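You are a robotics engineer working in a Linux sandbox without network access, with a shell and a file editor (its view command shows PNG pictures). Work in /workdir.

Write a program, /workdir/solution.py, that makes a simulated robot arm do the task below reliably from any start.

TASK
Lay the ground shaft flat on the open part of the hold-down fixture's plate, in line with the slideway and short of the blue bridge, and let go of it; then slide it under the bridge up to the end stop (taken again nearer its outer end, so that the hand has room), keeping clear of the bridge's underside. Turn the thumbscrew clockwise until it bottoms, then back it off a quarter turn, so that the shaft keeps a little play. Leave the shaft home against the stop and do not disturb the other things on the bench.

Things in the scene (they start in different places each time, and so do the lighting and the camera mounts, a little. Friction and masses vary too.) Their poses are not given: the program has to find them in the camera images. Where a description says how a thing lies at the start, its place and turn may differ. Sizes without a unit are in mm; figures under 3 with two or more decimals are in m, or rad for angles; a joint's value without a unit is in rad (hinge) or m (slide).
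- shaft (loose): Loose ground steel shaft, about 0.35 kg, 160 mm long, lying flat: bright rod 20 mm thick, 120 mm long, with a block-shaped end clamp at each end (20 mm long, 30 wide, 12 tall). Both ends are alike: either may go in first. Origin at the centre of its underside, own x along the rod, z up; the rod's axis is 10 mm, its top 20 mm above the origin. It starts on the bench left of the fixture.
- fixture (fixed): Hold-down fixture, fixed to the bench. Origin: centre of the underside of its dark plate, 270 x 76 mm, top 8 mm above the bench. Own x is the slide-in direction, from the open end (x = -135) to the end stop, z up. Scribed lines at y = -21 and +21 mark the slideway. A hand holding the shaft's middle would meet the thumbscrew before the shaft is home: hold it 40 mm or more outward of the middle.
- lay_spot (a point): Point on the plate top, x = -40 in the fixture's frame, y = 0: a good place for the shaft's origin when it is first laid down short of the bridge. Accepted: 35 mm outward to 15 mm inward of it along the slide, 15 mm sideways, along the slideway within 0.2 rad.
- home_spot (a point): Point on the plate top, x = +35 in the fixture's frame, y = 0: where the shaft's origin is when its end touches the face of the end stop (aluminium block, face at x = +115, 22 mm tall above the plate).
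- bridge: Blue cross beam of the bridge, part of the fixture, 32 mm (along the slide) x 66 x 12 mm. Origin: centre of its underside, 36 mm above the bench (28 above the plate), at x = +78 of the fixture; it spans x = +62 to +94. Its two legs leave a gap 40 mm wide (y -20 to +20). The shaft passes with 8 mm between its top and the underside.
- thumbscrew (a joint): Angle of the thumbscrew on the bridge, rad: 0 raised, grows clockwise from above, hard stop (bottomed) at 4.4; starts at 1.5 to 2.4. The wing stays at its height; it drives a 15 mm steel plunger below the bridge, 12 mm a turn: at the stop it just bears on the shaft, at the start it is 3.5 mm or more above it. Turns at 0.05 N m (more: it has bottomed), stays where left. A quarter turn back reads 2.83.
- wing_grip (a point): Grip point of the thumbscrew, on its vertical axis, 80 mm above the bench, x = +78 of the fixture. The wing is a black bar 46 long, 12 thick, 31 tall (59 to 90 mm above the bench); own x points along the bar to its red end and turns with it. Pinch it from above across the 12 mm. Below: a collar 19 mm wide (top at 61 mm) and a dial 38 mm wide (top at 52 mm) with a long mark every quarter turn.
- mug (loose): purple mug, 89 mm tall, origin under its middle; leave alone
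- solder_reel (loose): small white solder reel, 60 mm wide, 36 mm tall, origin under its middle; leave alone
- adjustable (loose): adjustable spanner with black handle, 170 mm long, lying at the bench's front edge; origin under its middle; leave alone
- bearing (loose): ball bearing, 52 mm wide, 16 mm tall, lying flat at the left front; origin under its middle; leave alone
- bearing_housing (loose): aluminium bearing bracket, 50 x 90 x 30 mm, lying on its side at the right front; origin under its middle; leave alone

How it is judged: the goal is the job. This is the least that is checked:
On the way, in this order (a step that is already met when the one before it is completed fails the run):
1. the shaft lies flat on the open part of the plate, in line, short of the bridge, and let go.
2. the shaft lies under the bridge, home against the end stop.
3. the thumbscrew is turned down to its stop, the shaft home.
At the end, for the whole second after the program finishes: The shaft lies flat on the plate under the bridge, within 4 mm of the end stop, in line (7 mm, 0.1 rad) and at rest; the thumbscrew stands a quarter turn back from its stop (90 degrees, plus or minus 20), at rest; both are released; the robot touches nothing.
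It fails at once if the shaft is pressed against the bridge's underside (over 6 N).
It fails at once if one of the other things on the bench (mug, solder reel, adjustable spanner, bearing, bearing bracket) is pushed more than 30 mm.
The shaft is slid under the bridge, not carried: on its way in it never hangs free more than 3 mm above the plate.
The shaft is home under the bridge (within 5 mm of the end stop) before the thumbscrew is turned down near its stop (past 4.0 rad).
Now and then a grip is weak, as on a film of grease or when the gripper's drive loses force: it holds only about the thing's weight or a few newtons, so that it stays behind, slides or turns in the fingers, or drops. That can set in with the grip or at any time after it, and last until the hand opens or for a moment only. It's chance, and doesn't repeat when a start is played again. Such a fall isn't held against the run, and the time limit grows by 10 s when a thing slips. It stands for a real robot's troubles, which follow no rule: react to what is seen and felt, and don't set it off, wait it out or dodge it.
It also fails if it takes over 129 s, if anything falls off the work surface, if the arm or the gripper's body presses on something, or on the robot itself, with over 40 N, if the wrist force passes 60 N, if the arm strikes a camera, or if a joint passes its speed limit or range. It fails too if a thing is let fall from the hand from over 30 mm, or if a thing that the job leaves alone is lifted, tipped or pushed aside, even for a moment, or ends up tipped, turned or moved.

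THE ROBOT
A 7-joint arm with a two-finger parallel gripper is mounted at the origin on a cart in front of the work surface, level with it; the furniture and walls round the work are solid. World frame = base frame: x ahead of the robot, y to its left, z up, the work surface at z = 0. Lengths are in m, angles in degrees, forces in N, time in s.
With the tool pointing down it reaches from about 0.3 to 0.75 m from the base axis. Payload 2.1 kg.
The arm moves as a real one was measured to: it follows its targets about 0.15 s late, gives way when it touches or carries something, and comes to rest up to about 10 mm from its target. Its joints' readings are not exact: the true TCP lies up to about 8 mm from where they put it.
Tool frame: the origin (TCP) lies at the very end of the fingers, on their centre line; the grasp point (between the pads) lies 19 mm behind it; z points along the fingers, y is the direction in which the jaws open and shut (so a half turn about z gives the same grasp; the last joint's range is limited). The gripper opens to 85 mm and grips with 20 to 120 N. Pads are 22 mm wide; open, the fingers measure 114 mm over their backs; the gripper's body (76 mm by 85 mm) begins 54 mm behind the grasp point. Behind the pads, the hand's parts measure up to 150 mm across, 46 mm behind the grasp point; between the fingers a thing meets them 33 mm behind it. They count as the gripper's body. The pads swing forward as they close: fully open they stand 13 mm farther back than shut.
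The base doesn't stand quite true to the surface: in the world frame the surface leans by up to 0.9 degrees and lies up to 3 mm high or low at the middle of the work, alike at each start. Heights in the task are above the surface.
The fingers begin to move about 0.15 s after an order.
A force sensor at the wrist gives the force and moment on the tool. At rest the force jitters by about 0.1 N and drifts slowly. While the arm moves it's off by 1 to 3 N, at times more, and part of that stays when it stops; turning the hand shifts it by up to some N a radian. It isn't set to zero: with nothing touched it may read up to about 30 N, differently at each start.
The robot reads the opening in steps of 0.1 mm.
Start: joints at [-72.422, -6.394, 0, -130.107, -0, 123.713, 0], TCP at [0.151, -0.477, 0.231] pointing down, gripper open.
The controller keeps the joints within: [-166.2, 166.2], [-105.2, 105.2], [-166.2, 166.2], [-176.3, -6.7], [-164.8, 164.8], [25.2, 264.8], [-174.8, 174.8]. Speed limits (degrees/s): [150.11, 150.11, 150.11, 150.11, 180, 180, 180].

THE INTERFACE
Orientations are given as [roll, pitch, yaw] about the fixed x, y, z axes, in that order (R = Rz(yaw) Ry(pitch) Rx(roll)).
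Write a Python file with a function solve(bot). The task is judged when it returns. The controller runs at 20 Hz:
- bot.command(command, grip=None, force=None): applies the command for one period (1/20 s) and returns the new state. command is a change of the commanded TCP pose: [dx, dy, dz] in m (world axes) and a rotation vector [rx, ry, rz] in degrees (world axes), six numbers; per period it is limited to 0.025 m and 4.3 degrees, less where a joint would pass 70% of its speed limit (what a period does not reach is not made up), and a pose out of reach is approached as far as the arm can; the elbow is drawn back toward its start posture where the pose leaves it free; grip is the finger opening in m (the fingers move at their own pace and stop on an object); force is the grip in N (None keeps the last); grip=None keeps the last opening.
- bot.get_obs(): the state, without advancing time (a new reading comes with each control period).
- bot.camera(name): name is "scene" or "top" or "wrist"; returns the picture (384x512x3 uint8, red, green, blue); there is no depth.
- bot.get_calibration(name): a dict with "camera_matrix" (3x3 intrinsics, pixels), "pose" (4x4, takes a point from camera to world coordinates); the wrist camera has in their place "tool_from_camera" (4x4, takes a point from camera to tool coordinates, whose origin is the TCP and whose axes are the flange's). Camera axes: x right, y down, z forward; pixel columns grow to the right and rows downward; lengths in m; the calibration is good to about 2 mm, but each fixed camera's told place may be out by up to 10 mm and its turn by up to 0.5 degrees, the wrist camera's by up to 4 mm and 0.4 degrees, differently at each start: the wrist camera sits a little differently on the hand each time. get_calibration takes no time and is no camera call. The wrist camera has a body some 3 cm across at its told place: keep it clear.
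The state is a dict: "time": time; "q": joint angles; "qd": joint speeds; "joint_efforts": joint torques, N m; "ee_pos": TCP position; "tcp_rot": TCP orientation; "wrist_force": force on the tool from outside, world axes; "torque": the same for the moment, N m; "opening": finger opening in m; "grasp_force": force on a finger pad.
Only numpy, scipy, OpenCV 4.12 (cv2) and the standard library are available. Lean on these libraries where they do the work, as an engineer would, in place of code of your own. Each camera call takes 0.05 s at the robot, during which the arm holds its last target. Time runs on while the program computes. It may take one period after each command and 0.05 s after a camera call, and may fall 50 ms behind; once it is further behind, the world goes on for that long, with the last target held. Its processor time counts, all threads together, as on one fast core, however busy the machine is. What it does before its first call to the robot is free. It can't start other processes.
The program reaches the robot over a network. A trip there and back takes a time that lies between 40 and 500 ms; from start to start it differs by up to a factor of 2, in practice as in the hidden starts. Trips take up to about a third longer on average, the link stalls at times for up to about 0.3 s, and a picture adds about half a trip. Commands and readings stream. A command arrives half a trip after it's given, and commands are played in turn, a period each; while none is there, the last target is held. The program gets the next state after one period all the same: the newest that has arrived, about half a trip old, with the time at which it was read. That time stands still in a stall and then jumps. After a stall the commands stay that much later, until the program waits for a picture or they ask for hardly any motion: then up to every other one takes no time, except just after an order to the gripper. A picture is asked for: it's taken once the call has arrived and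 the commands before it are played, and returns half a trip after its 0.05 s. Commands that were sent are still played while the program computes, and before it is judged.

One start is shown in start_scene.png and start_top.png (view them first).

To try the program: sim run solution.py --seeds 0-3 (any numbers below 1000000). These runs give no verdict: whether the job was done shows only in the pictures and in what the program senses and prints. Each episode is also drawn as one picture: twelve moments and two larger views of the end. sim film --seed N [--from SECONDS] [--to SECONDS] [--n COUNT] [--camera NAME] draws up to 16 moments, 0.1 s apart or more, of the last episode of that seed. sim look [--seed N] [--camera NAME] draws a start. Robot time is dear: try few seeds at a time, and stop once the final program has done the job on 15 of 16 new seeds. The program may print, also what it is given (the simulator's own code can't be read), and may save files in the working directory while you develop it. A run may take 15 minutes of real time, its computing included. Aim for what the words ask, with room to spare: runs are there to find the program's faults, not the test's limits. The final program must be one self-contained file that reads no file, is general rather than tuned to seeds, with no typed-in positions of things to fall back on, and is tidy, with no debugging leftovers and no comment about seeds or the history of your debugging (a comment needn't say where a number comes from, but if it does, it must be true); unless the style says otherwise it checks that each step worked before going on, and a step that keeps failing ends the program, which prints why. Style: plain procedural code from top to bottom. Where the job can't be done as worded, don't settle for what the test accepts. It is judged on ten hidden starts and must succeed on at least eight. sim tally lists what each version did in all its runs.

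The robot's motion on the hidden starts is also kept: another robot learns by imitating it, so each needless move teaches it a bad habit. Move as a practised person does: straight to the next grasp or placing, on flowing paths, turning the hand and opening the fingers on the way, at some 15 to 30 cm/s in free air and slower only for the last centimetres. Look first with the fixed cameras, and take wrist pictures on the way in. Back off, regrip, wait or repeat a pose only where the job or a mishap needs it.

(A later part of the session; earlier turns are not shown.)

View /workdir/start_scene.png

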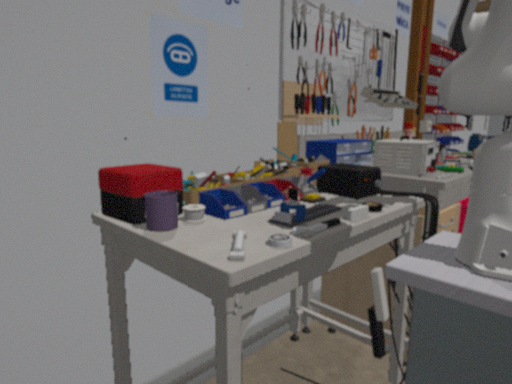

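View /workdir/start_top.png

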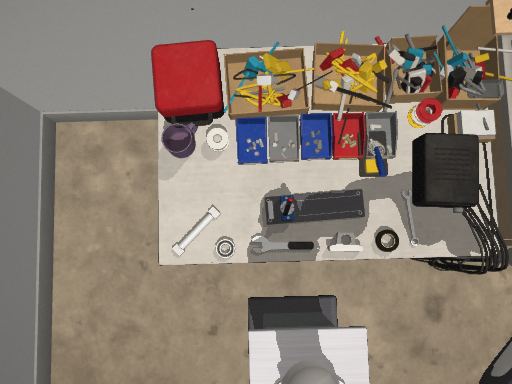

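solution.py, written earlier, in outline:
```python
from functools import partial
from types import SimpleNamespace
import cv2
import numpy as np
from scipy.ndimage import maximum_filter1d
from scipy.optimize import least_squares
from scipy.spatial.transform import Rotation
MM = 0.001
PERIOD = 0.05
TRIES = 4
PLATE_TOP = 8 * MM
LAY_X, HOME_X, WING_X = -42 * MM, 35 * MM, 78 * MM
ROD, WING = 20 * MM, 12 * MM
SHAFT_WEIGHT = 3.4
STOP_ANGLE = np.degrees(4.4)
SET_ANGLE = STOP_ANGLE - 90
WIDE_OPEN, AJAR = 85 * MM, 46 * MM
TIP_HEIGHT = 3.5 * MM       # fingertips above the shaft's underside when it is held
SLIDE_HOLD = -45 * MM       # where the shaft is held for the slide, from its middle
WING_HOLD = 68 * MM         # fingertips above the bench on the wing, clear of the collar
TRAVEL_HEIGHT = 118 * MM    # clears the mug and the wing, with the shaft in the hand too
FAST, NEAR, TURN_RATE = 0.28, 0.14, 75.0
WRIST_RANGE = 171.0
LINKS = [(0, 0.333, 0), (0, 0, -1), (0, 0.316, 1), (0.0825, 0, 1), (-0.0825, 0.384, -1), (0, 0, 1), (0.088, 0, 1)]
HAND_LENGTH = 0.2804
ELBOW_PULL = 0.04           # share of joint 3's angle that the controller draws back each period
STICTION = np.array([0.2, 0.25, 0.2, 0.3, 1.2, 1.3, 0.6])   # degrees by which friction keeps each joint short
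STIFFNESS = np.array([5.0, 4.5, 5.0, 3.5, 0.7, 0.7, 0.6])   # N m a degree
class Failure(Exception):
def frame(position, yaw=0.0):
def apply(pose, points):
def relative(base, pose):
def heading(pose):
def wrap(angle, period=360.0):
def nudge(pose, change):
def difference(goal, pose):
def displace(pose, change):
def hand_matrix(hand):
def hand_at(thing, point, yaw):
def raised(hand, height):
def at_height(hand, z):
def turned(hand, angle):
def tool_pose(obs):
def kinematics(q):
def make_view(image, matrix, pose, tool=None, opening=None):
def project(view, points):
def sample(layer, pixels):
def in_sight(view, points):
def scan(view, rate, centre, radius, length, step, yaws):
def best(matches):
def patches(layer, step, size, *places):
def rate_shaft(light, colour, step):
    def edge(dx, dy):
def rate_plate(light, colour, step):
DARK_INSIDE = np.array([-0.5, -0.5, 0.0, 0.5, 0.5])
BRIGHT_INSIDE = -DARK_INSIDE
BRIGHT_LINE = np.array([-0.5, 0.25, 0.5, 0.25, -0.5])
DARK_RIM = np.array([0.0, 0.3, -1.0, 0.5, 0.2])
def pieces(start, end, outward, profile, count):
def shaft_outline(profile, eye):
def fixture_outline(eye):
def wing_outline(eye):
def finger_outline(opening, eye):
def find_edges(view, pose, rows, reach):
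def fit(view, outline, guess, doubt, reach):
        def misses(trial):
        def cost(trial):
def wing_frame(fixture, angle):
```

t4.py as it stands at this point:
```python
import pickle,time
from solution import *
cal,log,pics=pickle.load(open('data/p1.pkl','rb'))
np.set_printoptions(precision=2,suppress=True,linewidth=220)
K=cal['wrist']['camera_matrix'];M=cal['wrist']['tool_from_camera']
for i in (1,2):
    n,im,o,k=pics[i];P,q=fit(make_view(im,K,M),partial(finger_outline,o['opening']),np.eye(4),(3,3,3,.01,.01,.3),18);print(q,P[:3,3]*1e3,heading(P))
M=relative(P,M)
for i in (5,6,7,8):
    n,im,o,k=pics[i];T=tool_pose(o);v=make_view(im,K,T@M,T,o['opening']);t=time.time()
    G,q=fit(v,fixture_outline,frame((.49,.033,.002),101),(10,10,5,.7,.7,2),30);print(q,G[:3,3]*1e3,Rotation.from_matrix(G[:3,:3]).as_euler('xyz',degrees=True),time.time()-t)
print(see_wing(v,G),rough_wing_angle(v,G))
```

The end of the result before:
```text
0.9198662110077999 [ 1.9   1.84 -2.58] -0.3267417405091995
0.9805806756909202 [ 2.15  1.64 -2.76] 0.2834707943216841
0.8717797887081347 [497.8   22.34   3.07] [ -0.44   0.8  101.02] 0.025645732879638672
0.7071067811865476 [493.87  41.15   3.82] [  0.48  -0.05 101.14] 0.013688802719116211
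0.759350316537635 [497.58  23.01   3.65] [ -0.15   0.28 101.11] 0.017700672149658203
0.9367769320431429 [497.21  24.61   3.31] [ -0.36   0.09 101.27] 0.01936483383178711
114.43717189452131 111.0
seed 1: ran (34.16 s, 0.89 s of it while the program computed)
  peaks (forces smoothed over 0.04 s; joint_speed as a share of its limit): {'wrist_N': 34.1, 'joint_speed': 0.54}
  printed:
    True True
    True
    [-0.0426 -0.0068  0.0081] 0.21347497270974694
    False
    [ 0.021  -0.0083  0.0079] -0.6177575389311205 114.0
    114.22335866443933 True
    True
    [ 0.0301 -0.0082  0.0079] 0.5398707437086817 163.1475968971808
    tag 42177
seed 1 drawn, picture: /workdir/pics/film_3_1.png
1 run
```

```bash
cd /workdir; python3 rep.py 42177 3
```

View /workdir/m.png

```text
0 0 fixture q=0.97 [484.7  37.3  -0. ] [  0.   -0.  101.3] moved [-6.2 -3.2 -0. ]
0 0 fixture q=0.74 [484.4  37.6   0.1] [ -0.   -0.  -78.6] moved [5.8 3.  0.1]
1 75 finger_ q=1.00 [ 2.1  1.8 -3.2] [ 0.   0.  -0.2] moved [ 2.1  1.8 -3.2]
2 75 shaft_o q=1.00 [458.5 278.8   6.4] [  0.    0.4 157.6] moved [ 2.4 -0.6  6.5]
2 75 shaft_o q=0.71 [458.5 277.9   4.9] [  0.    0.4 157.8] moved [2.  0.2 4.9]
3 184 fixture q=0.77 [498.3  24.2   3.8] [ -0.2  -0.1 100.7] moved [-3.4  1.1 -2.6]
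3 184 shaft_o q=0.97 [512.9 -21.4  99.6] [ -0.5  -5.1 100.1] moved [-4.7 -0.6 -1. ]
4 259 fixture q=0.98 [497.5  26.    3.2] [ -0.2  -0.2 100.9] moved [ 1.9  0.4 -0.6]
4 259 shaft_o q=1.00 [512.3 -14.6  11.2] [ -0.2  -0.2 101.2] moved [-0.6 -6.8  0.1]
5 379 fixture q=0.78 [496.7  23.5   2.5] [ -0.9   0.  100.5] moved [-2.3  1.3 -0.7]
5 379 shaft_o q=0.58 [500.8  45.6  10.6] [-0.9 -0.  99.9] moved [-14.   -8.3  -0.1]
5 379 wing_ou q=1.00 [482.5 100.4   2.5] [  0.3  -0.8 -13.8] moved [ 0.   0.2 -0. ]
6 554 fixture q=0.83 [495.1  23.8   1.9] [ -0.6   0.2 100.5] moved [ 0.6  1.5 -0.6]
6 554 shaft_o q=0.46 [497.6  54.9   9.7] [ -0.6   0.2 101.1] moved [-4.9 -8.2 -0.1]
6 554 wing_ou q=1.00 [480.8 100.4   1.6] [  0.5  -0.4 -62.6] moved [-0. -0. -0.]
--- picture
0 1.10 [ 151.  -476.2  231.2  -72.4] err [-0.1 -0.1  0.   0.   0.  -0. ] F [0. 0. 0.] 0.01 op 85.4 0 q7 0
3 1.28 [ 153.2 -472.2  230.6  -72.1] err [-2.4 -4.1  0.6  0.   0.  -0.3] F [ 0.   0.1 -0. ] 0.01 op 85.4 0 q7 -0
6 1.43 [ 163.1 -454.8  228.1  -71. ] err [-12.2 -21.5   3.2   0.    0.   -1.4] F [ 0.1  0.  -0. ] 0.01 op 85.4 0 q7 0
9 1.62 [ 181.6 -422.1  223.2  -68.8] err [-30.8 -54.2   8.1   0.    0.   -3.6] F [0. 0. 0.] 0.01 op 85.4 0 q7 -0
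12 1.67 [ 204.2 -382.4  217.3  -66.1] err [-53.3 -93.9  13.9   0.    0.   -6.3] F [0.1 0.1 0. ] 0.01 op 85.1 0 q7 -0
15 1.93 [ 227.  -342.1  211.4  -63.4] err [ -67.2 -128.7   18.     0.3    0.1   -8.2] F [-0.1 -1.2  0.6] 0.02 op 85.0 0 q7 0
18 2.05 [ 249.8 -301.9  205.4  -60.7] err [ -78.8 -155.8   20.     0.8    0.1  -10. ] F [-0.5 -0.7  0.2] 0.02 op 85.0 0 q7 1
21 2.22 [ 272.6 -261.6  199.4  -58. ] err [ -80.8 -163.6   20.3    1.5    0.3  -10.5] F [ 0.5 -0.7 -1.1] 0.00 op 85.0 0 q7 2
24 2.30 [ 295.5 -221.4  193.5  -55.3] err [ -89.4 -180.8   23.2    1.7    0.5  -11.8] F [1.3 0.  0.1] -0.00 op 85.0 0 q7 3
27 2.52 [ 318.1 -181.1  187.5  -52.6] err [ -77.1 -155.6   21.5    1.5    0.8  -10.3] F [-0.1  1.3  1.1] 0.00 op 85.0 0 q7 6
30 2.67 [ 338.4 -140.9  181.6  -49.9] err [ -77.8 -156.8   22.     1.3    0.8  -10.5] F [0.3 0.5 1.4] 0.00 op 85.0 0 q7 7
33 2.79 [ 353.5 -100.6  175.6  -47.2] err [ -75.1 -162.9   23.     1.2    0.8  -11. ] F [0.  0.2 1.4] -0.00 op 85.0 0 q7 9
36 2.97 [364.1 -60.4 169.6 -44.5] err [ -60.2 -155.3   22.3    0.9    0.8  -10.6] F [-0.5  0.3  0. ] -0.02 op 85.0 0 q7 12
39 3.12 [373.4 -20.1 163.7 -41.7] err [ -47.1 -152.5   22.2    0.7    0.7  -10.4] F [ 0.7 -0.3  0.8] -0.03 op 85.0 0 q7 16
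42 3.26 [382.7  20.1 157.7 -39. ] err [ -40.6 -156.4   23.     0.6    0.7  -10.8] F [ 1.3  1.1 -0.7] -0.02 op 85.0 0 q7 19
45 3.38 [392.   60.4 151.8 -36.3] err [ -39.1 -162.9   24.5    0.4    0.6  -11.3] F [ 0.8 -0.6 -0.5] -0.02 op 85.0 0 q7 21
48 3.55 [401.3 100.6 145.8 -33.6] err [ -37.9 -159.2   25.     0.1    0.5  -11. ] F [-0.   0.8 -1. ] -0.03 op 85.0 0 q7 24
51 3.66 [410.5 140.9 139.9 -30.9] err [ -40.4 -171.2   27.8   -0.1    0.1  -11.8] F [ 0.5  0.6 -0.9] -0.03 op 85.0 0 q7 27
54 3.87 [419.8 181.1 133.9 -28.2] err [ -36.9 -156.7   28.5   -0.4   -0.8  -10.6] F [ 0.1  0.7 -0.8] -0.04 op 85.0 0 q7 31
57 4.00 [429.1 221.3 127.9 -25.5] err [ -38.2 -160.4   30.8   -0.2   -1.1  -10.6] F [ 0.1  1.1 -0.6] -0.04 op 85.0 0 q7 34
60 4.13 [437.4 257.5 122.6 -23.1] err [ -39.1 -162.3   31.4   -0.5   -1.3  -10.2] F [0.8 1.3 0.2] -0.05 op 85.0 0 q7 37
63 4.28 [442.7 280.4 119.2 -21.5] err [ -35.7 -145.7   29.5   -0.6   -1.5   -8.8] F [ 1.   1.1 -0.3] -0.04 op 85.0 0 q7 41
66 4.47 [444.4 287.9 118.1 -21. ] err [ -26.3 -101.8   24.    -0.5   -1.7   -5.8] F [0.7 1.2 0.4] -0.06 op 85.0 0 q7 47
69 4.63 [444.5 288.5 118.  -21. ] err [-18.8 -64.6  17.9  -0.3  -1.4  -3.3] F [2.3 1.  0.2] -0.05 op 85.0 0 q7 52
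72 4.74 [444.5 288.5 118.  -21. ] err [-14.2 -39.8  12.7  -0.1  -1.3  -1.7] F [1.5 1.7 0.3] -0.05 op 85.0 0 q7 55
--- picture
75 5.68 [446.9 289.1 117.7 -20.9] err [-0.   0.  -0.1 -0.   0.  -0. ] F [ 0.5  1.2 -0.1] -0.05 op 85.0 0 q7 59
78 5.83 [449.8 286.5 115.7 -21.3] err [-2.8  2.4  1.9  0.1 -0.1  0.3] F [ 0.6  1.1 -0. ] -0.07 op 85.0 0 q7 59
81 5.98 [455.4 281.5 107.  -22. ] err [-8.4  7.4 10.6  0.3 -0.2  1. ] F [ 0.4  1.1 -0. ] -0.06 op 85.0 0 q7 59
84 6.14 [458.3 278.9  90.5 -22.4] err [-11.3  10.   27.1   0.4  -0.3   1.4] F [ 0.4  1.2 -0. ] -0.07 op 85.0 0 q7 59
87 6.28 [458.4 278.8  70.6 -22.4] err [-10.6   9.8  47.1   0.4  -0.3   1.2] F [0.3 1.6 0.2] -0.06 op 73.9 0 q7 59
90 6.43 [458.4 278.8  50.4 -22.4] err [-6.5  4.1 66.6  0.1 -0.4  0.5] F [0.9 1.6 0.4] -0.05 op 51.1 0 q7 59
93 6.53 [458.4 278.8  31.  -22.4] err [-3.1  0.2 83.3  0.1 -0.5 -0. ] F [0.8 1.2 0.9] -0.07 op 46.0 0 q7 59
96 6.72 [458.4 278.8  16.9 -22.4] err [-0.5 -3.7 76.9 -0.  -0.1  0.2] F [0.5 0.1 1. ] -0.05 op 46.0 0 q7 59
99 6.88 [458.4 278.8  10.8 -22.4] err [-2.1 -2.7 62.5  0.   0.4  0.7] F [1.3 1.2 0. ] -0.05 op 46.0 0 q7 59
102 7.03 [458.4 278.8   9.9 -22.4] err [-3.  -2.4 44.8 -0.   0.6  0.8] F [0.8 1.3 0.2] -0.05 op 46.0 0 q7 60
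105 7.18 [458.4 278.8   9.9 -22.4] err [-2.5 -2.1 26.4  0.1  0.4  0.8] F [ 0.1  1.6 -0.6] -0.05 op 46.0 0 q7 60
108 7.31 [458.4 278.8   9.9 -22.4] err [-2.  -1.7 13.3  0.3  0.2  0.8] F [ 0.2  0.7 -0.3] -0.07 op 46.0 0 q7 60
111 7.48 [458.4 278.8   9.9 -22.4] err [-0.8 -0.8  3.2  0.4  0.1  0.8] F [ 0.6  1.2 -0.3] -0.05 op 46.0 0 q7 61
114 7.61 [458.4 278.8   9.9 -22.4] err [ 0.6 -0.7  2.3  0.3 -0.   0.8] F [ 0.4  1.1 -0.1] -0.07 op 46.0 0 q7 61
117 7.75 [458.4 278.8   9.9 -22.4] err [ 2.1 -0.4  3.   0.3 -0.1  0.5] F [0.6 0.9 0.4] -0.06 op 46.0 0 q7 61
120 7.91 [458.4 278.8   9.9 -22.4] err [ 2.6  0.1  3.1  0.4 -0.1  0.2] F [0.7 1.1 0.1] -0.06 op 25.3 0 q7 61
123 8.07 [458.4 278.8  11.8 -22.4] err [ 3.4  0.7  1.5  0.4 -0.2 -0.1] F [-0.5  0.4  2.9] -0.01 op 17.0 71 q7 61
126 8.23 [458.4 278.8  30.9 -22.4] err [  3.8   1.  -17.6   0.4  -0.3  -0.4] F [-0.4  0.4  3.7] 0.00 op 17.0 71 q7 61
129 8.37 [458.4 278.8  67.2 -22.4] err [  3.9   1.2 -53.9   0.4  -0.3  -0.5] F [-0.4  0.3  4. ] 0.02 op 17.0 71 q7 60
132 8.52 [458.5 278.5 103.5 -22.2] err [  3.8   1.6 -90.2   0.3  -0.3  -0.7] F [-0.1  0.5  4. ] 0.03 op 17.0 71 q7 60
135 8.68 [459.3 273.4 122.6 -20.1] err [   3.     6.6 -109.2    0.3   -0.2   -2.8] F [ 1.   1.1 -0.1] -0.02 op 17.0 70 q7 60
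138 8.80 [461.9 258.2 124.4 -13.7] err [   0.3   22.3 -109.6    0.5   -0.1   -9.3] F [ 0.6  1.  -6.9] -0.06 op 17.0 70 q7 59
141 8.96 [465.9 234.  124.4  -3.6] err [ -1.   46.8 -85.6   0.4   0.  -19.6] F [-0.1  0.9 -7.6] -0.05 op 17.0 70 q7 58
144 9.12 [470.3 207.2 124.4   7.6] err [  0.6  76.3 -33.9   0.8  -0.7 -30.6] F [ 1.2  1.7 -3.3] -0.06 op 17.0 70 q7 57
147 9.26 [474.8 180.4 124.4  18.8] err [ -6.2 100.9   2.1   0.8  -1.  -40.7] F [ 0.9  2.7 -1.1] -0.06 op 17.0 70 q7 55
150 9.43 [479.2 153.5 124.4  30.1] err [-12.2 109.2   5.7   0.1  -0.5 -47. ] F [ 0.1  3.  -3.7] -0.06 op 17.0 70 q7 48
153 9.57 [483.7 126.7 124.4  41.3] err [-12.9 111.7  -1.7  -0.5   0.  -51.2] F [ 0.1  2.3 -4.8] -0.07 op 17.0 70 q7 38
156 9.73 [488.1  99.8 124.4  52.6] err [ -5.6 109.4  -2.8   0.   -0.2 -51.1] F [ 1.7  1.7 -4.7] -0.07 op 17.0 70 q7 23
159 9.88 [492.6  73.  124.4  63.8] err [ -5.2 110.8  -1.3   0.1  -0.3 -52. ] F [ 1.1  1.8 -3.9] -0.07 op 17.0 70 q7 10
162 10.00 [497.   46.1 124.4  75. ] err [ -7.1 114.9  -0.5   0.2  -0.3 -53.9] F [ 1.   2.9 -4.8] -0.09 op 17.0 70 q7 -2
165 10.18 [501.4  19.7 124.4  86.1] err [ -6.9 107.6  -0.3   0.2  -0.4 -51.3] F [-0.2  3.1 -3.3] -0.08 op 17.0 70 q7 -20
168 10.28 [505.1  -2.2 123.5  95.3] err [ -7.9 112.7   0.6   0.2  -0.4 -53.6] F [ 0.3  1.3 -3.9] -0.07 op 17.0 70 q7 -29
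171 10.47 [507.  -13.8 116.1 100.1] err [ -4.5  89.3   8.    0.2  -0.5 -44.1] F [-0.3  2.3 -4.6] -0.06 op 17.0 70 q7 -47
174 10.61 [507.4 -16.5 107.  101.2] err [ -1.7  66.   17.1   0.1  -0.5 -34.6] F [ 0.2  2.7 -5.3] -0.05 op 17.0 70 q7 -61
177 10.76 [507.4 -16.5 104.4 101.3] err [  0.2  38.6  19.7   0.   -0.5 -23.5] F [-1.5  3.5 -5.6] -0.03 op 17.0 70 q7 -75
180 10.90 [507.4 -16.5 104.4 101.3] err [  0.6  15.2  19.7  -0.   -0.5 -13.9] F [-1.3  2.5 -3.9] -0.02 op 17.0 70 q7 -88
183 11.07 [507.4 -16.5 104.4 101.3] err [-0.1 -1.5 17.8  0.  -0.3 -5.6] F [-2.6  1.8 -3.3] -0.01 op 17.0 70 q7 -98
--- picture
186 11.93 [510.6 -16.3 103.  100.5] err [ 0.8 -0.6  1.1 -0.  -0.1 -0. ] F [-1.6  2.4 -4.7] -0.00 op 17.0 70 q7 -103
189 12.07 [507.8 -14.3  95.7 100.6] err [ 3.6 -2.6  8.3 -0.  -0.3 -0.1] F [-1.6  2.4 -4.8] -0.00 op 17.0 70 q7 -103
192 12.20 [505.4 -12.7  79.8 100.7] err [ 6.  -4.1 24.2 -0.  -0.5 -0.2] F [-1.6  2.4 -4.8] 0.00 op 17.0 70 q7 -103
195 12.42 [505.1 -12.5  59.7 100.7] err [ 6.8 -4.3 44.6 -0.  -0.7 -0.2] F [-1.9  2.3 -4.5] -0.00 op 17.0 70 q7 -103
198 12.57 [505.1 -12.5  39.5 100.7] err [ 7.5 -4.  64.4 -0.  -0.8 -0.1] F [-1.2  2.4 -3.5] -0.01 op 17.0 70 q7 -103
201 12.71 [505.1 -12.5  23.6 100.7] err [ 3.9 -2.5 71.8 -0.  -0.4  0. ] F [-1.8  2.  -2.8] 0.01 op 17.0 70 q7 -103
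204 12.75 [505.1 -12.5  16.4 100.7] err [ 2.7 -1.8 74.8  0.  -0.3 -0. ] F [-2.1  1.9 -3.1] -0.01 op 17.0 70 q7 -103
207 12.99 [505.1 -12.5  15.3 100.7] err [-0.7 -0.4 42.3 -0.  -0.  -0. ] F [-1.1  1.9 -4.4] 0.01 op 17.0 70 q7 -103
210 13.12 [505.1 -12.5  15.3 100.7] err [-0.  -0.6 24.  -0.1 -0.2 -0. ] F [-1.3  3.4 -4.5] -0.01 op 17.0 70 q7 -103
213 13.31 [505.1 -12.5  15.3 100.7] err [ 2.4 -1.   7.3 -0.2 -0.6 -0. ] F [-1.3  3.  -5.6] 0.00 op 17.0 70 q7 -103
216 13.43 [505.1 -12.5  15.3 100.7] err [ 5.4 -1.3  4.4 -0.2 -0.9 -0. ] F [-0.9  2.3 -4.8] -0.02 op 17.0 70 q7 -103
219 13.58 [505.1 -12.5  15.3 100.7] err [ 7.2 -1.2  5.2 -0.2 -1.  -0. ] F [-1.8  2.6 -4.6] -0.00 op 17.0 70 q7 -103
222 13.77 [505.1 -12.5  15.3 100.7] err [ 6.6 -1.   4.2 -0.2 -0.9  0. ] F [-2.1  2.7 -0.4] 0.00 op 17.0 70 q7 -103
225 13.86 [505.1 -12.5  15.3 100.7] err [ 6.6 -1.   4.2 -0.2 -0.9  0. ] F [-2.1  2.6 -0.8] 0.00 op 17.0 70 q7 -103
228 14.05 [505.1 -12.5  15.3 100.7] err [ 6.6 -1.   4.2 -0.2 -0.9  0. ] F [-1.7  2.5  0.6] 0.01 op 17.0 70 q7 -103
231 14.18 [505.1 -12.5  15.3 100.7] err [ 6.6 -1.   4.2 -0.2 -0.9  0. ] F [-1.7  2.4  0.7] 0.00 op 17.0 70 q7 -103
234 14.32 [505.1 -12.5  15.3 100.7] err [ 6.6 -1.   4.2 -0.2 -0.9  0. ] F [-1.7  2.5  0.7] -0.00 op 17.0 70 q7 -103
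237 14.48 [505.1 -12.5  15.3 100.7] err [ 6.  -0.9  3.4 -0.2 -0.8  0. ] F [-1.8  2.8 -0.3] 0.01 op 29.1 0 q7 -103
240 14.65 [505.4 -13.7  15.6 100.7] err [ 5.6  0.6  2.8 -0.2 -0.8  0. ] F [-1.6  2.5 -0. ] 0.01 op 46.0 0 q7 -103
243 14.81 [507.5 -24.9  18.4 100.7] err [ 3.5 11.9 -0.  -0.2 -0.8  0. ] F [-1.5  2.6 -0.1] 0.02 op 46.0 0 q7 -103
246 14.94 [510.9 -43.   23.  100.7] err [ 0.1 30.1 -4.6 -0.2 -0.8  0.1] F [-1.7  2.6 -0.1] 0.00 op 46.0 0 q7 -103
249 15.09 [513.7 -57.9  26.8 100.7] err [-2.7 45.  -8.4 -0.2 -0.8  0.1] F [-1.6  2.5  0. ] 0.01 op 46.0 0 q7 -103
252 15.25 [514.3 -61.4  27.7 100.7] err [-3.4 48.2 -9.3 -0.2 -0.8  0. ] F [-1.6  3.  -0.2] 0.00 op 46.0 0 q7 -103
255 15.41 [514.3 -61.4  27.7 100.7] err [-3.8 40.2 -9.3 -0.2 -0.8 -0.4] F [-1.1  3.6  0.3] 0.01 op 46.0 0 q7 -103
258 15.51 [514.3 -61.4  27.7 100.7] err [-4.7 27.  -8.7 -0.2 -0.4 -0.8] F [-1.6  3.7 -0.3] 0.01 op 46.0 0 q7 -104
--- picture
261 16.42 [514.8 -62.3  24.7 100.2] err [ 0.1 -0.3  1.5  0.  -0.  -0.1] F [-1.6  2.4 -0. ] -0.00 op 46.0 0 q7 -108
264 16.56 [514.4 -61.1  19.3 100.6] err [ 0.5 -1.5  7.   0.  -0.  -0.4] F [-1.6  2.4 -0.1] -0.00 op 46.0 0 q7 -108
267 16.68 [514.1 -60.2  14.9 100.9] err [ 0.8 -2.4 11.3  0.  -0.1 -0.7] F [-1.6  2.4  0. ] 0.00 op 46.0 0 q7 -108
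270 16.85 [514.1 -60.1  14.4 100.9] err [ 0.8 -2.6 11.9  0.  -0.1 -0.8] F [-1.6  2.4  0. ] -0.00 op 46.0 0 q7 -108
273 17.02 [514.1 -60.1  14.4 100.9] err [ 0.8 -2.3 11.9  0.  -0.1 -0.4] F [-1.6  2.4  0.1] -0.00 op 46.0 0 q7 -108
276 17.17 [514.1 -60.1  14.4 100.9] err [ 0.6 -1.8 10.8  0.  -0.   0. ] F [-1.5  2.7  0.3] -0.01 op 46.0 0 q7 -109
279 17.31 [514.1 -60.1  14.4 100.9] err [ 0.7 -1.2  6.4 -0.  -0.1  0.3] F [-1.3  2.3 -0.4] 0.00 op 46.0 0 q7 -109
282 17.36 [514.1 -60.1  14.4 100.9] err [ 0.6 -1.   4.9 -0.  -0.1  0.4] F [-1.5  2.2 -0.7] 0.01 op 46.0 0 q7 -109
285 17.62 [514.1 -60.1  14.4 100.9] err [ 0.9 -0.9  3.1 -0.  -0.2  0.4] F [-1.6  2.6 -0. ] 0.00 op 33.9 0 q7 -109
288 17.75 [514.1 -60.1  14.4 100.9] err [ 2.8 -1.   4.  -0.1 -0.4  0.4] F [-0.6  2.5 -2.3] 0.02 op 18.2 40 q7 -109
291 17.92 [514.  -59.6  14.4 100.9] err [ 2.9 -1.4  3.9 -0.1 -0.4  0.4] F [-1.6  2.6  1.9] 0.04 op 18.2 41 q7 -109
294 18.07 [513.4 -56.6  14.3 100.9] err [ 3.5 -4.4  3.9 -0.1 -0.4  0.4] F [-1.7  2.6  2. ] 0.03 op 18.2 41 q7 -109
297 18.20 [512.1 -49.6  14.3 100.9] err [  4.8 -11.4   4.   -0.1  -0.4   0.4] F [-1.7  2.6  1.9] 0.03 op 18.2 41 q7 -109
300 18.37 [510.2 -40.   14.1 100.9] err [  6.7 -21.    4.1  -0.1  -0.4   0.4] F [-1.6  2.6  2. ] 0.03 op 18.2 41 q7 -109
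303 18.50 [508.3 -30.   14.  100.9] err [  8.6 -31.    4.2  -0.1  -0.4   0.4] F [-1.9  1.8  2. ] 0.03 op 18.2 41 q7 -109
306 18.62 [506.4 -20.   13.9 100.9] err [ 10.6 -40.2   4.3  -0.   -0.4   0.5] F [-1.8  0.4  2. ] 0.01 op 18.2 41 q7 -109
309 18.73 [504.4 -10.   13.8 100.9] err [ 12.9 -46.7   4.4   0.   -0.4   0.8] F [-1.6 -0.4  4.4] 0.01 op 18.2 41 q7 -109
312 18.92 [502.7  -0.8  13.7 100.9] err [ 15.7 -43.2   4.5   0.1  -0.4   1.2] F [-1.4  0.1  6.3] 0.01 op 18.2 41 q7 -108
315 19.08 [501.3   6.2  13.7 100.9] err [ 16.3 -38.5   4.6   0.1  -0.4   1.3] F [-0.9 -1.6  5.9] 0.00 op 18.2 41 q7 -106
318 19.19 [500.3  11.3  13.6 100.9] err [ 17.2 -43.2   4.6  -0.3  -0.7   1.2] F [ 0.2 -7.9  5.5] 0.04 op 18.2 41 q7 -106
321 19.34 [500.   12.8  13.6 100.9] err [ 17.4 -44.3   4.5  -0.6  -0.9   1.2] F [  1.1 -15.5   4.9] 0.04 op 18.2 41 q7 -105
324 19.56 [500.   12.8  13.6 100.9] err [ 17.  -43.8   4.6  -1.2  -1.2   1. ] F [  2.  -24.3   4.6] -0.00 op 18.2 41 q7 -103
327 19.72 [500.   12.8  13.6 100.9] err [ 16.5 -43.6   4.6  -1.6  -1.3   0.8] F [  2.1 -28.6   4.6] -0.06 op 18.2 41 q7 -102
330 19.86 [500.   12.8  13.6 100.9] err [ 16.2 -43.5   4.5  -1.8  -1.3   0.7] F [  2.5 -31.4   4.3] -0.07 op 18.2 41 q7 -102
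333 20.00 [500.   12.8  13.6 100.9] err [ 13.1 -31.9   2.5  -1.5  -1.    1. ] F [-1.5 -1.   0.4] -0.02 op 27.8 0 q7 -101
336 20.13 [500.   12.8  14.1 100.9] err [ 4.9  5.3 -2.5 -0.6 -0.3  2. ] F [-2.9  6.5  0.1] 0.02 op 45.6 0 q7 -99
339 20.28 [500.   12.8  29.8 100.9] err [  4.6   6.7 -18.   -0.6  -0.3   1.6] F [-1.8  3.1  0. ] 0.00 op 46.0 0 q7 -99
342 20.45 [500.   12.8  67.6 100.9] err [  4.9  -0.1 -55.8  -0.7  -0.3   0.8] F [-1.3  2.3 -0.3] -0.00 op 46.0 0 q7 -99
345 20.59 [499.9  13.4 105.3 101.4] err [  4.9  -0.7 -93.6  -0.6  -0.3   0.2] F [-1.5  2.7  0. ] 0.01 op 46.0 0 q7 -99
348 20.77 [499.   17.9 121.  104.7] err [   5.8   -5.1 -109.2   -0.5   -0.3   -3.3] F [-1.6  2.5 -0.3] 0.01 op 46.0 0 q7 -99
351 20.89 [497.   28.3 121.5 112.4] err [   8.4  -15.3 -105.9   -0.3   -0.4  -11.4] F [-2.1  1.6 -1.8] -0.00 op 46.0 0 q7 -99
354 21.02 [494.2  42.6 121.5 122.9] err [ 10.8 -29.5 -84.4  -0.2   0.  -22.3] F [-1.5  2.9 -2.2] 0.00 op 46.0 0 q7 -99
357 21.18 [491.3  57.5 121.5 133.9] err [ 16.6 -43.8 -34.5  -0.1  -0.2 -33.3] F [-1.8  2.6 -1. ] -0.00 op 46.0 0 q7 -99
360 21.32 [488.4  72.4 121.5 144.9] err [ 17.2 -55.1   0.3   0.1  -0.5 -42.7] F [-2.   1.8  2. ] -0.01 op 46.0 0 q7 -100
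363 21.52 [485.6  86.7 121.5 155.5] err [ 10.6 -56.8   4.1  -0.2   0.2 -45. ] F [-2.6  1.9 -0.6] 0.02 op 46.0 0 q7 -107
366 21.65 [483.5  97.1 121.5 163.2] err [  7.9 -55.1   1.1  -0.3   0.6 -44.7] F [-1.6  2.3 -0.2] 0.02 op 46.0 0 q7 -113
369 21.82 [482.6 101.6 121.5 166.5] err [  9.1 -41.7   1.7  -0.1   0.2 -35.9] F [-2.   2.   0.7] 0.04 op 46.0 0 q7 -123
372 21.95 [482.5 102.2 121.5 166.9] err [  7.7 -29.1   1.7  -0.    0.2 -26.6] F [-1.8  1.9 -0.1] 0.07 op 46.0 0 q7 -132
375 22.12 [482.5 102.2 121.5 166.9] err [  4.5 -13.2   1.3  -0.    0.2 -14.8] F [-1.7  2.2 -0.6] 0.08 op 46.0 0 q7 -142
378 22.27 [482.5 102.2 121.5 166.9] err [ 2.1 -1.7  1.1 -0.   0.3 -6. ] F [-1.6  1.5  0.1] 0.09 op 46.0 0 q7 -149
--- picture
381 23.24 [483.9 101.9 118.9 166.9] err [ 0.3  0.3  3.7 -0.   0.   0.1] F [-2.2  1.1  0.1] 0.09 op 46.0 0 q7 -155
384 23.41 [482.6 100.9 103.1 166.5] err [ 1.6  1.3 19.6 -0.   0.1  0.4] F [-2.2  1.1  0.1] 0.09 op 46.0 0 q7 -155
387 23.57 [481.6 100.1  83.8 166.3] err [ 2.6  2.  38.8 -0.   0.2  0.7] F [-2.3  1.2  0.1] 0.10 op 46.0 0 q7 -155
390 23.73 [481.5 100.   71.8 166.2] err [ 2.1  1.9 50.2 -0.   0.3  0.7] F [-2.3  1.1  0.2] 0.10 op 46.0 0 q7 -155
393 23.87 [481.5 100.   70.5 166.2] err [-1.2  0.1 44.8 -0.1  0.5  0.6] F [-2.4  1.3  0.9] 0.10 op 46.0 0 q7 -155
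396 24.03 [481.5 100.   70.5 166.2] err [-5.4 -1.9 23.6 -0.   0.7  0.5] F [-1.9  1.3  0.2] 0.10 op 46.0 0 q7 -155
399 24.15 [481.5 100.   70.5 166.2] err [-6.1 -2.   7.6  0.1  0.8  0.6] F [-2.8  1.1 -0.1] 0.09 op 46.0 0 q7 -155
402 24.28 [481.5 100.   70.5 166.2] err [-5.4 -1.5 -3.5  0.1  0.7  0.6] F [-1.9  0.8 -0.7] 0.09 op 46.0 0 q7 -155
405 24.41 [481.5 100.   70.5 166.2] err [-4.4 -1.3 -4.6  0.2  0.6  0.6] F [-2.1  1.2 -0.3] 0.09 op 46.0 0 q7 -155
408 24.60 [481.5 100.   70.5 166.2] err [-2.8 -1.3 -3.6  0.2  0.4  0.6] F [-2.3  1.1 -0.1] 0.10 op 26.5 0 q7 -155
411 24.74 [481.5 100.   70.5 166.2] err [-2.   2.  -3.1  0.4  0.2  0.4] F [-5.8 10.8  5.1] 0.11 op 11.0 63 q7 -155
414 24.84 [481.5 100.   70.5 165.8] err [-2.   2.3 -3.1  0.5  0.2  0.8] F [-4.1  2.6  2.2] 0.11 op 11.0 62 q7 -155
417 25.07 [481.5 100.   70.5 162.5] err [-2.   2.2 -3.1  0.5  0.2  4.1] F [-4.1  2.9  2.3] 0.13 op 11.0 62 q7 -155
420 25.21 [481.5 100.   70.5 154.8] err [-2.   2.2 -3.1  0.5  0.2 11.8] F [-4.2  3.   2.8] 0.10 op 11.0 62 q7 -155
423 25.33 [481.5 100.   70.5 144.3] err [-2.   2.2 -3.1  0.5  0.1 22.3] F [-4.3  3.2  3.3] 0.09 op 11.0 62 q7 -155
426 25.48 [481.5 100.   70.5 133.3] err [-2.   2.2 -3.1  0.5  0.1 33.3] F [-4.4  3.2  3.8] 0.14 op 11.0 62 q7 -155
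429 25.67 [481.5 100.   70.5 122.3] err [-2.   2.3 -3.1  0.5  0.  41.8] F [-4.4  3.2  3.7] 0.15 op 11.0 63 q7 -152
432 25.78 [481.5 100.   70.5 111.3] err [-2.   2.4 -3.1  0.6  0.  48.6] F [-4.5  3.7  2.6] 0.14 op 11.0 62 q7 -148
435 25.93 [481.5 100.   70.5 100.3] err [-1.9  2.7 -3.1  0.6 -0.  51.8] F [-2.3  4.5  0.8] 0.12 op 11.0 62 q7 -141
438 26.07 [481.5 100.   70.5  89.3] err [-1.8  3.  -3.   0.6 -0.1 52.6] F [ 0.3  5.  -3.1] 0.12 op 11.0 61 q7 -131
441 26.22 [481.5 100.   70.5  78.3] err [-1.6  3.2 -3.   0.6 -0.1 53.5] F [ 0.3  5.5 -5. ] 0.10 op 11.0 61 q7 -121
444 26.40 [481.5 100.   70.5  67.3] err [-1.2  3.5 -3.   0.6 -0.2 51.1] F [-0.3  5.6 -5.4] 0.08 op 11.0 61 q7 -108
447 26.57 [481.5 100.   70.5  56.3] err [-0.9  3.7 -3.   0.5 -0.3 49.3] F [ 0.2  6.3 -5.7] 0.05 op 11.0 61 q7 -95
450 26.70 [481.5 100.   70.5  45.8] err [-0.6  3.8 -3.   0.5 -0.3 50.6] F [-0.   6.3 -5. ] 0.04 op 11.0 61 q7 -86
453 26.80 [481.5 100.   70.5  37.5] err [-0.4  3.8 -3.   0.5 -0.4 51.6] F [ 0.4  6.2 -4.8] 0.03 op 11.0 61 q7 -79
456 27.03 [481.5 100.   70.5  32.1] err [ 0.2  3.7 -3.   0.5 -0.4 39.9] F [ 1.4  7.3 -4.8] -0.01 op 11.0 61 q7 -62
459 27.12 [481.5 100.   70.5  29. ] err [ 0.3  3.7 -3.   0.5 -0.4 37. ] F [ 1.3  6.2 -4.9] -0.02 op 11.0 61 q7 -56
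462 27.22 [481.5 100.   70.5  26.6] err [ 0.5  3.6 -3.   0.4 -0.4 32.3] F [ 2.3  6.4 -5.1] -0.02 op 11.0 61 q7 -49
465 27.45 [481.5 100.   70.5  25.5] err [ 0.9  3.3 -3.   0.4 -0.4 18.5] F [ 2.7  6.6 -6.2] -0.04 op 11.0 61 q7 -34
468 27.63 [481.5 100.   70.5  25.4] err [ 1.   3.1 -3.1  0.4 -0.4 10. ] F [ 3.1  5.9 -5.9] -0.05 op 11.0 61 q7 -25
471 27.73 [481.5 100.   70.5  25.4] err [ 1.1  3.  -3.   0.4 -0.4  7.1] F [ 3.1  6.  -5.8] -0.05 op 11.0 61 q7 -23
474 27.91 [481.5 100.   70.5  25.4] err [ 1.2  3.  -3.1  0.4 -0.4  3.3] F [ 2.9  5.2 -5.8] -0.04 op 11.0 61 q7 -19
477 28.05 [481.5 100.   70.5  25.4] err [ 1.2  2.9 -3.   0.4 -0.4  2.2] F [ 3.1  4.9 -5.4] 0.47 op 11.0 61 q7 -18
480 28.17 [481.5 100.   70.5  25.9] err [ 1.2  2.9 -3.   0.4 -0.4  1.7] F [ 2.8  6.  -5.4] 0.45 op 11.0 61 q7 -18
483 28.35 [481.5 100.   70.5  29.2] err [ 1.2  2.9 -3.1  0.3 -0.4 -1.6] F [ 2.7  6.3 -5.4] 0.46 op 11.0 61 q7 -17
486 28.52 [481.5 100.   70.5  37. ] err [ 1.2  2.9 -3.   0.3 -0.4 -9.5] F [ 2.5  5.7 -5.2] 0.47 op 11.0 61 q7 -17
489 28.61 [481.5 100.   70.5  47.7] err [  1.2   2.9  -3.1   0.3  -0.4 -20.1] F [ 2.5  5.4 -5.1] 0.46 op 11.0 61 q7 -17
492 28.82 [481.5 100.   70.5  58.8] err [  1.2   3.   -3.1   0.3  -0.4 -31.2] F [ 2.4  4.7 -5.1] 0.36 op 11.0 61 q7 -17
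495 28.98 [481.5 100.   70.5  70. ] err [  1.2   2.9  -3.1   0.2  -0.5 -41.2] F [ 1.5  4.5 -2.9] -0.14 op 11.0 61 q7 -18
498 29.12 [481.5 100.   70.5  81.2] err [  1.2   3.1  -3.1   0.2  -0.5 -47.7] F [-1.4  4.2  1.4] -0.14 op 11.0 62 q7 -22
501 29.27 [481.5 100.   70.5  92.3] err [  1.2   3.3  -3.1   0.3  -0.4 -50.2] F [-4.6  3.7  3. ] -0.13 op 11.0 62 q7 -31
504 29.41 [481.5 100.   70.5 103.3] err [  1.1   3.5  -3.    0.3  -0.4 -52. ] F [-5.7  4.3  3.9] -0.12 op 11.0 63 q7 -40
507 29.48 [481.5 100.   70.5 112.4] err [  1.    3.6  -3.1   0.4  -0.4 -55.6] F [-6.9  3.4  4. ] -0.11 op 11.0 63 q7 -45
510 29.62 [481.5 100.   70.5 117.2] err [  0.7   3.7  -3.    0.4  -0.3 -50.6] F [-6.2  3.5  4.2] -0.10 op 11.0 63 q7 -55
513 29.87 [481.5 100.   70.5 118.3] err [  0.2   3.8  -3.    0.4  -0.3 -33.2] F [-7.2  3.9  6. ] -0.09 op 11.0 63 q7 -73
516 30.02 [481.5 100.   70.5 118.4] err [ -0.2   3.8  -3.    0.3  -0.3 -21.6] F [-7.4  3.2  5.3] -0.05 op 11.0 63 q7 -85
519 30.17 [481.5 100.   70.5 118.4] err [ -0.5   3.8  -3.    0.3  -0.3 -12. ] F [-8.5  3.1  5.3] -0.03 op 11.0 63 q7 -94
522 30.32 [481.5 100.   70.5 118.4] err [-0.7  3.6 -3.1  0.3 -0.3 -4.7] F [-7.9  3.1  5.6] -0.02 op 11.0 63 q7 -101
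525 30.43 [481.5 100.   70.5 118.4] err [-0.8  3.6 -3.1  0.3 -0.3 -1.9] F [-7.6  3.   5.6] -0.03 op 11.0 63 q7 -104
528 30.62 [481.5 100.   70.5 118.4] err [-0.8  3.6 -3.   0.3 -0.3 -0.5] F [-8.1  2.8  5.8] -0.01 op 11.0 63 q7 -106
531 30.77 [481.5 100.   70.5 118.4] err [-0.8  3.6 -3.   0.3 -0.3 -0.4] F [-8.3  3.1  5.6] -0.02 op 11.0 63 q7 -106
534 30.87 [481.5 100.   70.5 118.4] err [-0.5  2.8 -3.   0.3 -0.3 -0.5] F [-2.   2.1  0.2] 0.03 op 23.1 0 q7 -106
537 31.07 [481.5 100.   70.9 118.4] err [ 0.3  1.  -3.2  0.3 -0.3 -0.7] F [-1.8  2.3  0. ] 0.03 op 46.0 0 q7 -106
540 31.22 [481.5 100.   83.4 118.4] err [  0.2   1.  -15.7   0.3  -0.3  -0.7] F [-1.9  2.3  0.1] 0.02 op 46.0 0 q7 -106
543 31.36 [481.5 100.  107.5 118.4] err [  0.2   1.  -39.8   0.3  -0.3  -0.7] F [-1.9  2.2  0. ] 0.03 op 46.0 0 q7 -106
546 31.52 [481.5 100.  120.  118.4] err [  0.2   1.  -52.3   0.3  -0.3  -0.7] F [-1.9  2.3 -0. ] 0.03 op 46.0 0 q7 -106
549 31.60 [481.5 100.  120.5 118.4] err [  0.3   1.  -52.7   0.3  -0.3  -0.7] F [-2.   2.2  0. ] 0.03 op 46.0 0 q7 -106
552 31.82 [481.5 100.  120.5 118.4] err [  2.7   1.4 -49.2   0.3  -0.5  -0.7] F [-2.3  2.3 -1. ] 0.04 op 46.0 0 q7 -106
```

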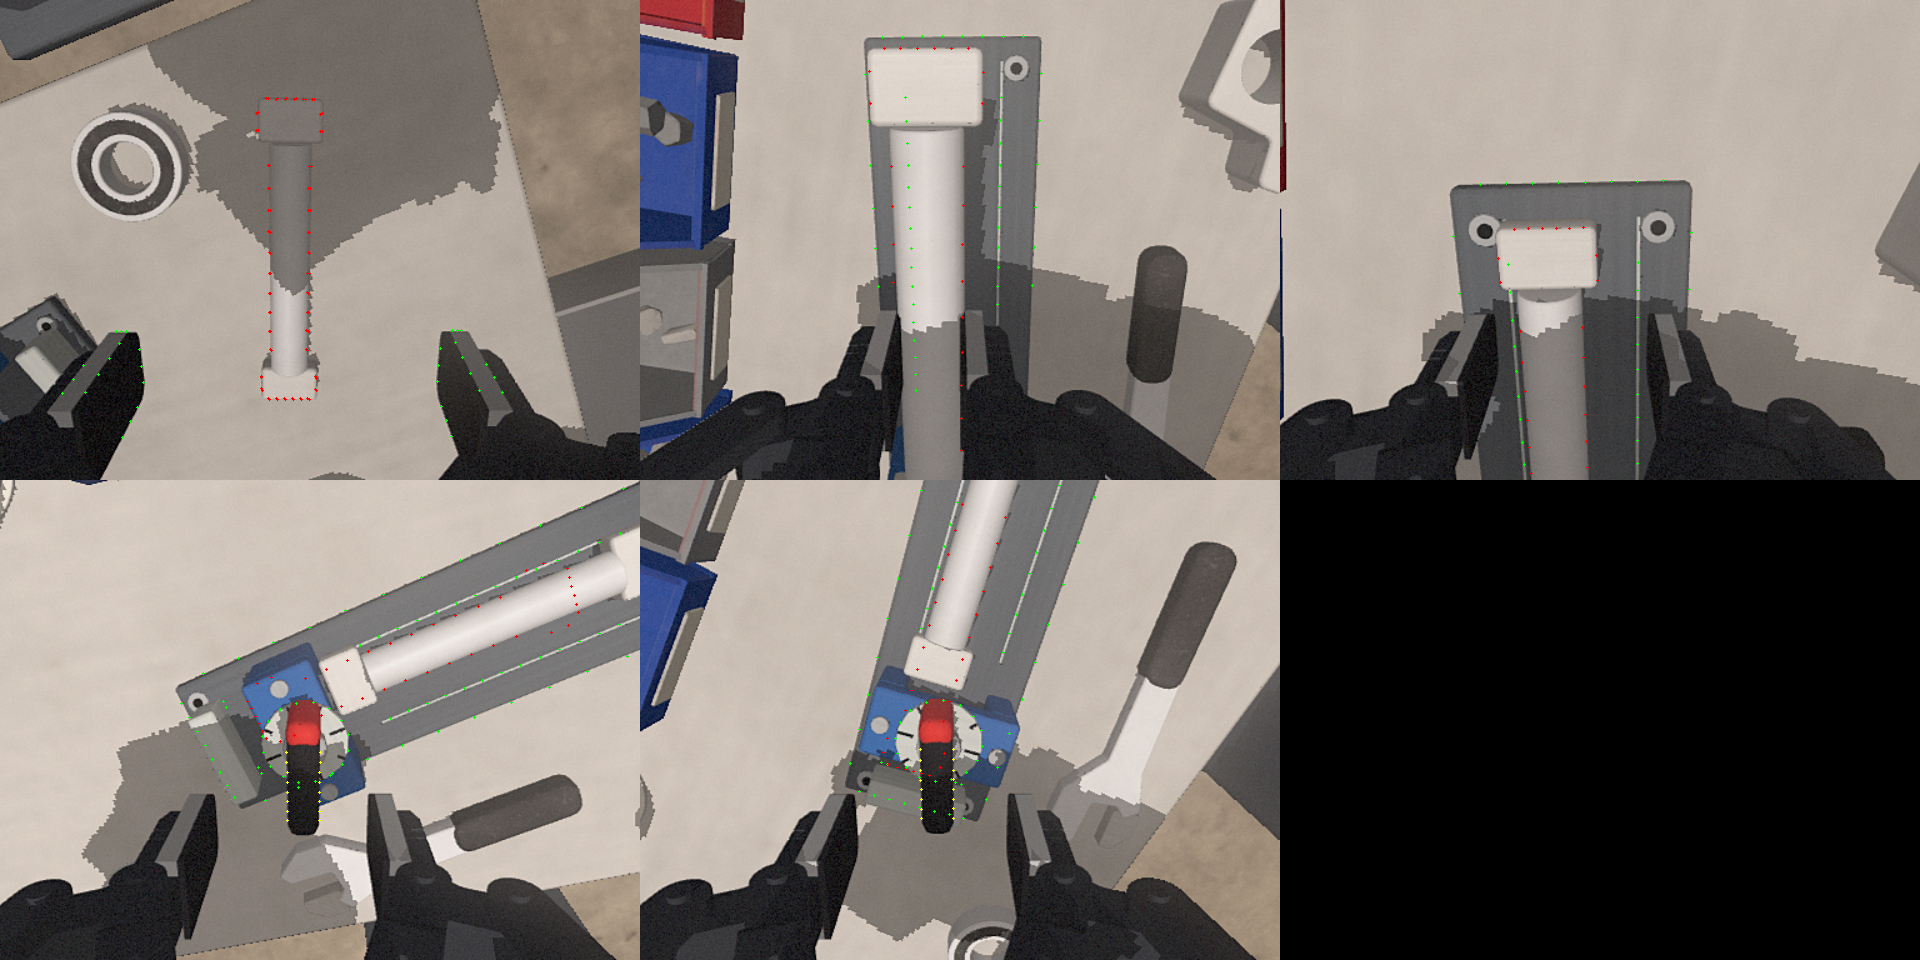

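```bash
cd /workdir; cat solution.py > probe2.py; cat >> probe2.py <<'E'

import pickle
def solve(bot):
    rng=np.random.default_rng(0);o=bot.get_obs();sent=tool_pose(o);cur=np.r_[o['ee_pos'],0,0,o['tcp_rot'][2]];log=[]
    def go(t,T,h):
        nonlocal cur,sent
        a=cur;n=int(T*20)
        for i in range(1,n+1+int(h*20)):
            s=(1-np.cos(np.pi*min(i/n,1)))/2;cur=a+(t-a)*s;P=hand_matrix(cur)
            o=bot.command(difference(P,sent));sent=P;log.append((P,o,i==n+int(h*20)))
    for base,T in (([.5,-.05,.16,0,0,90],4.5),([.45,.28,.16,0,0,10],2.5)):
        base=np.array(base);go(base,T,5)
        for k in range(22):
            go(base+rng.uniform(-1,1,6)*[.025,.025,.025,4,4,4]*(1 if k%3 else .4),.8,1.5)
    pickle.dump(log,open('data/p2.pkl','wb'))
E
sim run probe2.py --seeds 2
cat > id.py <<'E'
import pickle
from solution import *
np.set_printoptions(precision=2,suppress=True,linewidth=220)
log=pickle.load(open('data/p2.pkl','rb'))
def grav(q):
    T=np.eye(4);fr=[]
    for (a,d,tw),t in zip(LINKS,q):
        c,s=1-abs(tw),tw;T=T@[[1,0,0,a],[0,c,-s,0],[0,s,c,0],[0,0,0,1]]@frame((0,0,d),t);fr.append(T)
    Y=np.zeros((7,7,4))
    for j in range(7):
        z=fr[j][:3,2]
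        for l in range(j,7):
            Y[j,l,3]=np.cross(z,fr[l][:3,3]-fr[j][:3,3])[2]
            for a in range(3):Y[j,l,a]=np.cross(z,fr[l][:3,a])[2]
    return Y.reshape(7,-1)
D=[]
for k,(P,o,e) in enumerate(log):
    if not e: continue
    T,J=kinematics(o['q']);J=J.copy();J[:3]*=180/np.pi
    x=difference(P,T);x[3:]=np.radians(x[3:]);eff=np.mean([l[1]['joint_efforts'] for l in log[k-2:k+1]],0)
    D.append((J,x,eff,grav(o['q']),T));
    if len(D)<10:print(x[:3]*1e3,np.degrees(x[3:]),o['qd'],eff)
def model(p):
    r=[];G=[];N=[]
    for J,x,eff,Y,T in D:
        Jl=J.copy();Jl[:3]+=np.cross(J[3:].T,-p[9]*T[:3,2]).T
        K=np.diag(p[:7])+Jl.T@np.diag([p[7]]*3+[p[8]]*3)@Jl
        n=K@np.linalg.svd(J)[2][-1];Pn=np.eye(7)-np.outer(n,n)/(n@n)
        r.append(Pn@(eff-K@np.linalg.pinv(J)@x));G.append(Pn@Y)
    r=np.concatenate(r);G=np.vstack(G);g=np.linalg.lstsq(G,r,rcond=1e-6)[0];model.g=g
    return r-G@g
s=least_squares(model,[40,30,50,25,35,25,10,750,15,.1],x_scale='jac');print(s.x,np.std(s.fun),np.sqrt(np.diag(np.linalg.inv(s.jac.T@s.jac)))*np.std(s.fun))
model(s.x)
F=np.array([o['joint_efforts']-grav(o['q'])@model.g for P,o,e in log[150:]]);QD=np.array([o['qd'] for P,o,e in log[150:]])
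for j in range(7):
    print(j+1,[(lo,round(np.median(F[m,j]),2)) for lo,hi in((-20,-6),(-6,-2),(-2,-.5),(.5,2),(2,6),(6,20)) if (m:=(QD[:,j]>lo)&(QD[:,j]<hi)).sum()>3])
E
python3 id.py
```

```text
seed 2: ran (119.72 s)
  peaks (forces smoothed over 0.04 s; joint_speed as a share of its limit): {'wrist_N': 1.23, 'joint_speed': 0.41}
seed 2 drawn, picture: /workdir/pics/film_4_2.png
1 run
[ 6.03 -2.87 -1.22] [-0.81 -0.59  1.06] [ 0.84  0.02 -0.84  0.02  0.09 -0.04  0.  ] [  0.74 -27.79  -0.98  22.4   -0.36   3.22  -0.37]
[ 6.   -2.91 -1.04] [-0.9  -0.61  0.71] [ 0.36  0.01 -0.27 -0.01  0.08  0.01  0.04] [  0.73 -28.92  -0.9   22.22  -0.36   3.2   -0.17]
[0.52 3.41 0.38] [ 0.73  1.08 -1.09] [ 0.05  0.04 -0.11 -0.    0.03  0.    0.04] [  0.73 -29.37  -0.89  22.6    1.48   1.65   0.37]
[-0.2  -3.14  0.53] [-0.87  1.21  0.55] [-0.01 -0.04  0.03 -0.01 -0.04 -0.08  0.02] [  0.37 -30.61  -0.64  22.9   -0.35   1.65  -0.14]
[0.62 3.77 2.97] [ 0.37 -1.6  -0.72] [-0.01 -0.1  -0.01 -0.09  0.03 -0.03 -0.03] [  0.48 -31.84   0.29  20.7    1.32   3.36   0.24]
[-3.41  2.44  4.  ] [1.09 0.51 0.4 ] [ 0.02 -0.01 -0.03 -0.03 -0.02  0.02  0.07] [ -1.03 -31.43  -0.3   22.8    1.53   1.69  -0.35]
[ 3.8  -0.6  -0.11] [-0.8  -1.07 -0.64] [ 0.03  0.04 -0.05  0.01  0.   -0.02  0.03] [ -0.02 -31.14   0.67  21.17   0.1    3.36   0.37]
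[-5.99 -0.97  3.92] [-1.06  0.44 -0.44] [ 0.07  0.04 -0.    0.01  0.08 -0.13  0.04] [  0.62 -31.15   0.11  21.27  -0.37   1.83   0.37]
[ 4.69  0.53 -1.69] [ 0.57 -1.32  0.28] [ 0.02  0.01 -0.03 -0.03  0.07  0.01 -0.04] [ -1.   -28.5   -0.22  21.05   1.46   3.47  -0.38]
[ 34.4   37.65  43.59  25.72  36.03  25.81  10.44 667.7   13.01   0.17] 0.11816061512223998 [10.66  2.45 14.05  1.34  1.03  0.86  0.91 24.26  0.78  0.  ]
1 [(-6, np.float64(-0.89)), (-2, np.float64(-1.1)), (0.5, np.float64(0.75)), (2, np.float64(0.91)), (6, np.float64(0.85))]
2 [(-20, np.float64(-2.37)), (-6, np.float64(-2.51)), (-2, np.float64(-2.05)), (0.5, np.float64(0.84)), (2, np.float64(0.87)), (6, np.float64(0.75))]
3 [(-20, np.float64(-1.37)), (-6, np.float64(-0.58)), (-2, np.float64(-0.64)), (0.5, np.float64(0.89)), (2, np.float64(1.18)), (6, np.float64(1.0))]
4 [(-20, np.float64(-0.23)), (-6, np.float64(-0.35)), (-2, np.float64(-0.35)), (0.5, np.float64(1.14)), (2, np.float64(1.17)), (6, np.float64(1.14))]
5 [(-20, np.float64(-0.98)), (-6, np.float64(-1.0)), (-2, np.float64(-0.92)), (0.5, np.float64(0.8)), (2, np.float64(0.94)), (6, np.float64(0.85))]
6 [(-20, np.float64(-0.69)), (-6, np.float64(-0.71)), (-2, np.float64(-0.7)), (0.5, np.float64(1.04)), (2, np.float64(1.04)), (6, np.float64(1.04))]
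7 [(-20, np.float64(-0.38)), (-6, np.float64(-0.37)), (-2, np.float64(-0.37)), (0.5, np.float64(0.37)), (2, np.float64(0.37)), (6, np.float64(0.38))]
```

```bash
cd /workdir; cat >> id.py <<'E'
print('----')
for mk,x0 in ((lambda p:[40,30,50,25,35,25,10,750,15,.1734],[1.]),(lambda p:[40,30,50,25,35,25,10,p[0],p[1],.1734],[750,15]),(lambda p:[40,p[2],50,25,35,25,10,p[0],p[1],.1734],[750,15,30])):
    s=least_squares(lambda p:model(np.array(mk(p))),x0);print(s.x,np.std(s.fun));model(np.array(mk(s.x)))
    L2=pickle.load(open('data/r42177.pkl','rb'))[0];L1=pickle.load(open('data/p1.pkl','rb'))[1]
    for O in ([l[1] for l in log[150:]],[l[1] for l in L1[85:]]):
        F=np.array([o['joint_efforts']-grav(o['q'])@model.g for o in O]);QD=np.array([o['qd'] for o in O])
        hi=np.array([np.median(F[(QD[:,j]>1)&(QD[:,j]<15),j]) for j in range(7)]);lo=np.array([np.median(F[(QD[:,j]<-1)&(QD[:,j]>-15),j]) for j in range(7)])
        print('f',(hi-lo)/2,'bias',(hi+lo)/2)
E
python3 id.py | sed -n '/----/,$p'
```

```text
----
[1.] 0.12175947098535918
f [0.96 1.61 0.85 0.74 0.94 0.87 0.37] bias [-0.05 -0.81  0.37  0.46 -0.04  0.18 -0.  ]
f [1.08 2.33 0.71 0.97 0.83 0.93 0.37] bias [-0.13 -0.4   0.46  0.66  0.    0.21 -0.  ]
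[705.39  14.39] 0.12053484984815849
f [0.96 1.62 0.86 0.74 0.95 0.87 0.37] bias [-0.05 -0.78  0.3   0.43 -0.04  0.17 -0.  ]
f [1.08 1.99 0.88 0.96 0.83 0.92 0.37] bias [-0.13 -0.7   0.38  0.62  0.    0.2  -0.  ]
[666.62  13.43  37.48] 0.11866121812939803
f [0.96 1.62 0.85 0.74 0.95 0.87 0.37] bias [-0.05 -0.76  0.29  0.41 -0.04  0.17 -0.  ]
f [1.08 1.99 0.89 0.97 0.84 0.93 0.37] bias [-0.13 -0.69  0.37  0.61  0.    0.2  -0.  ]
```

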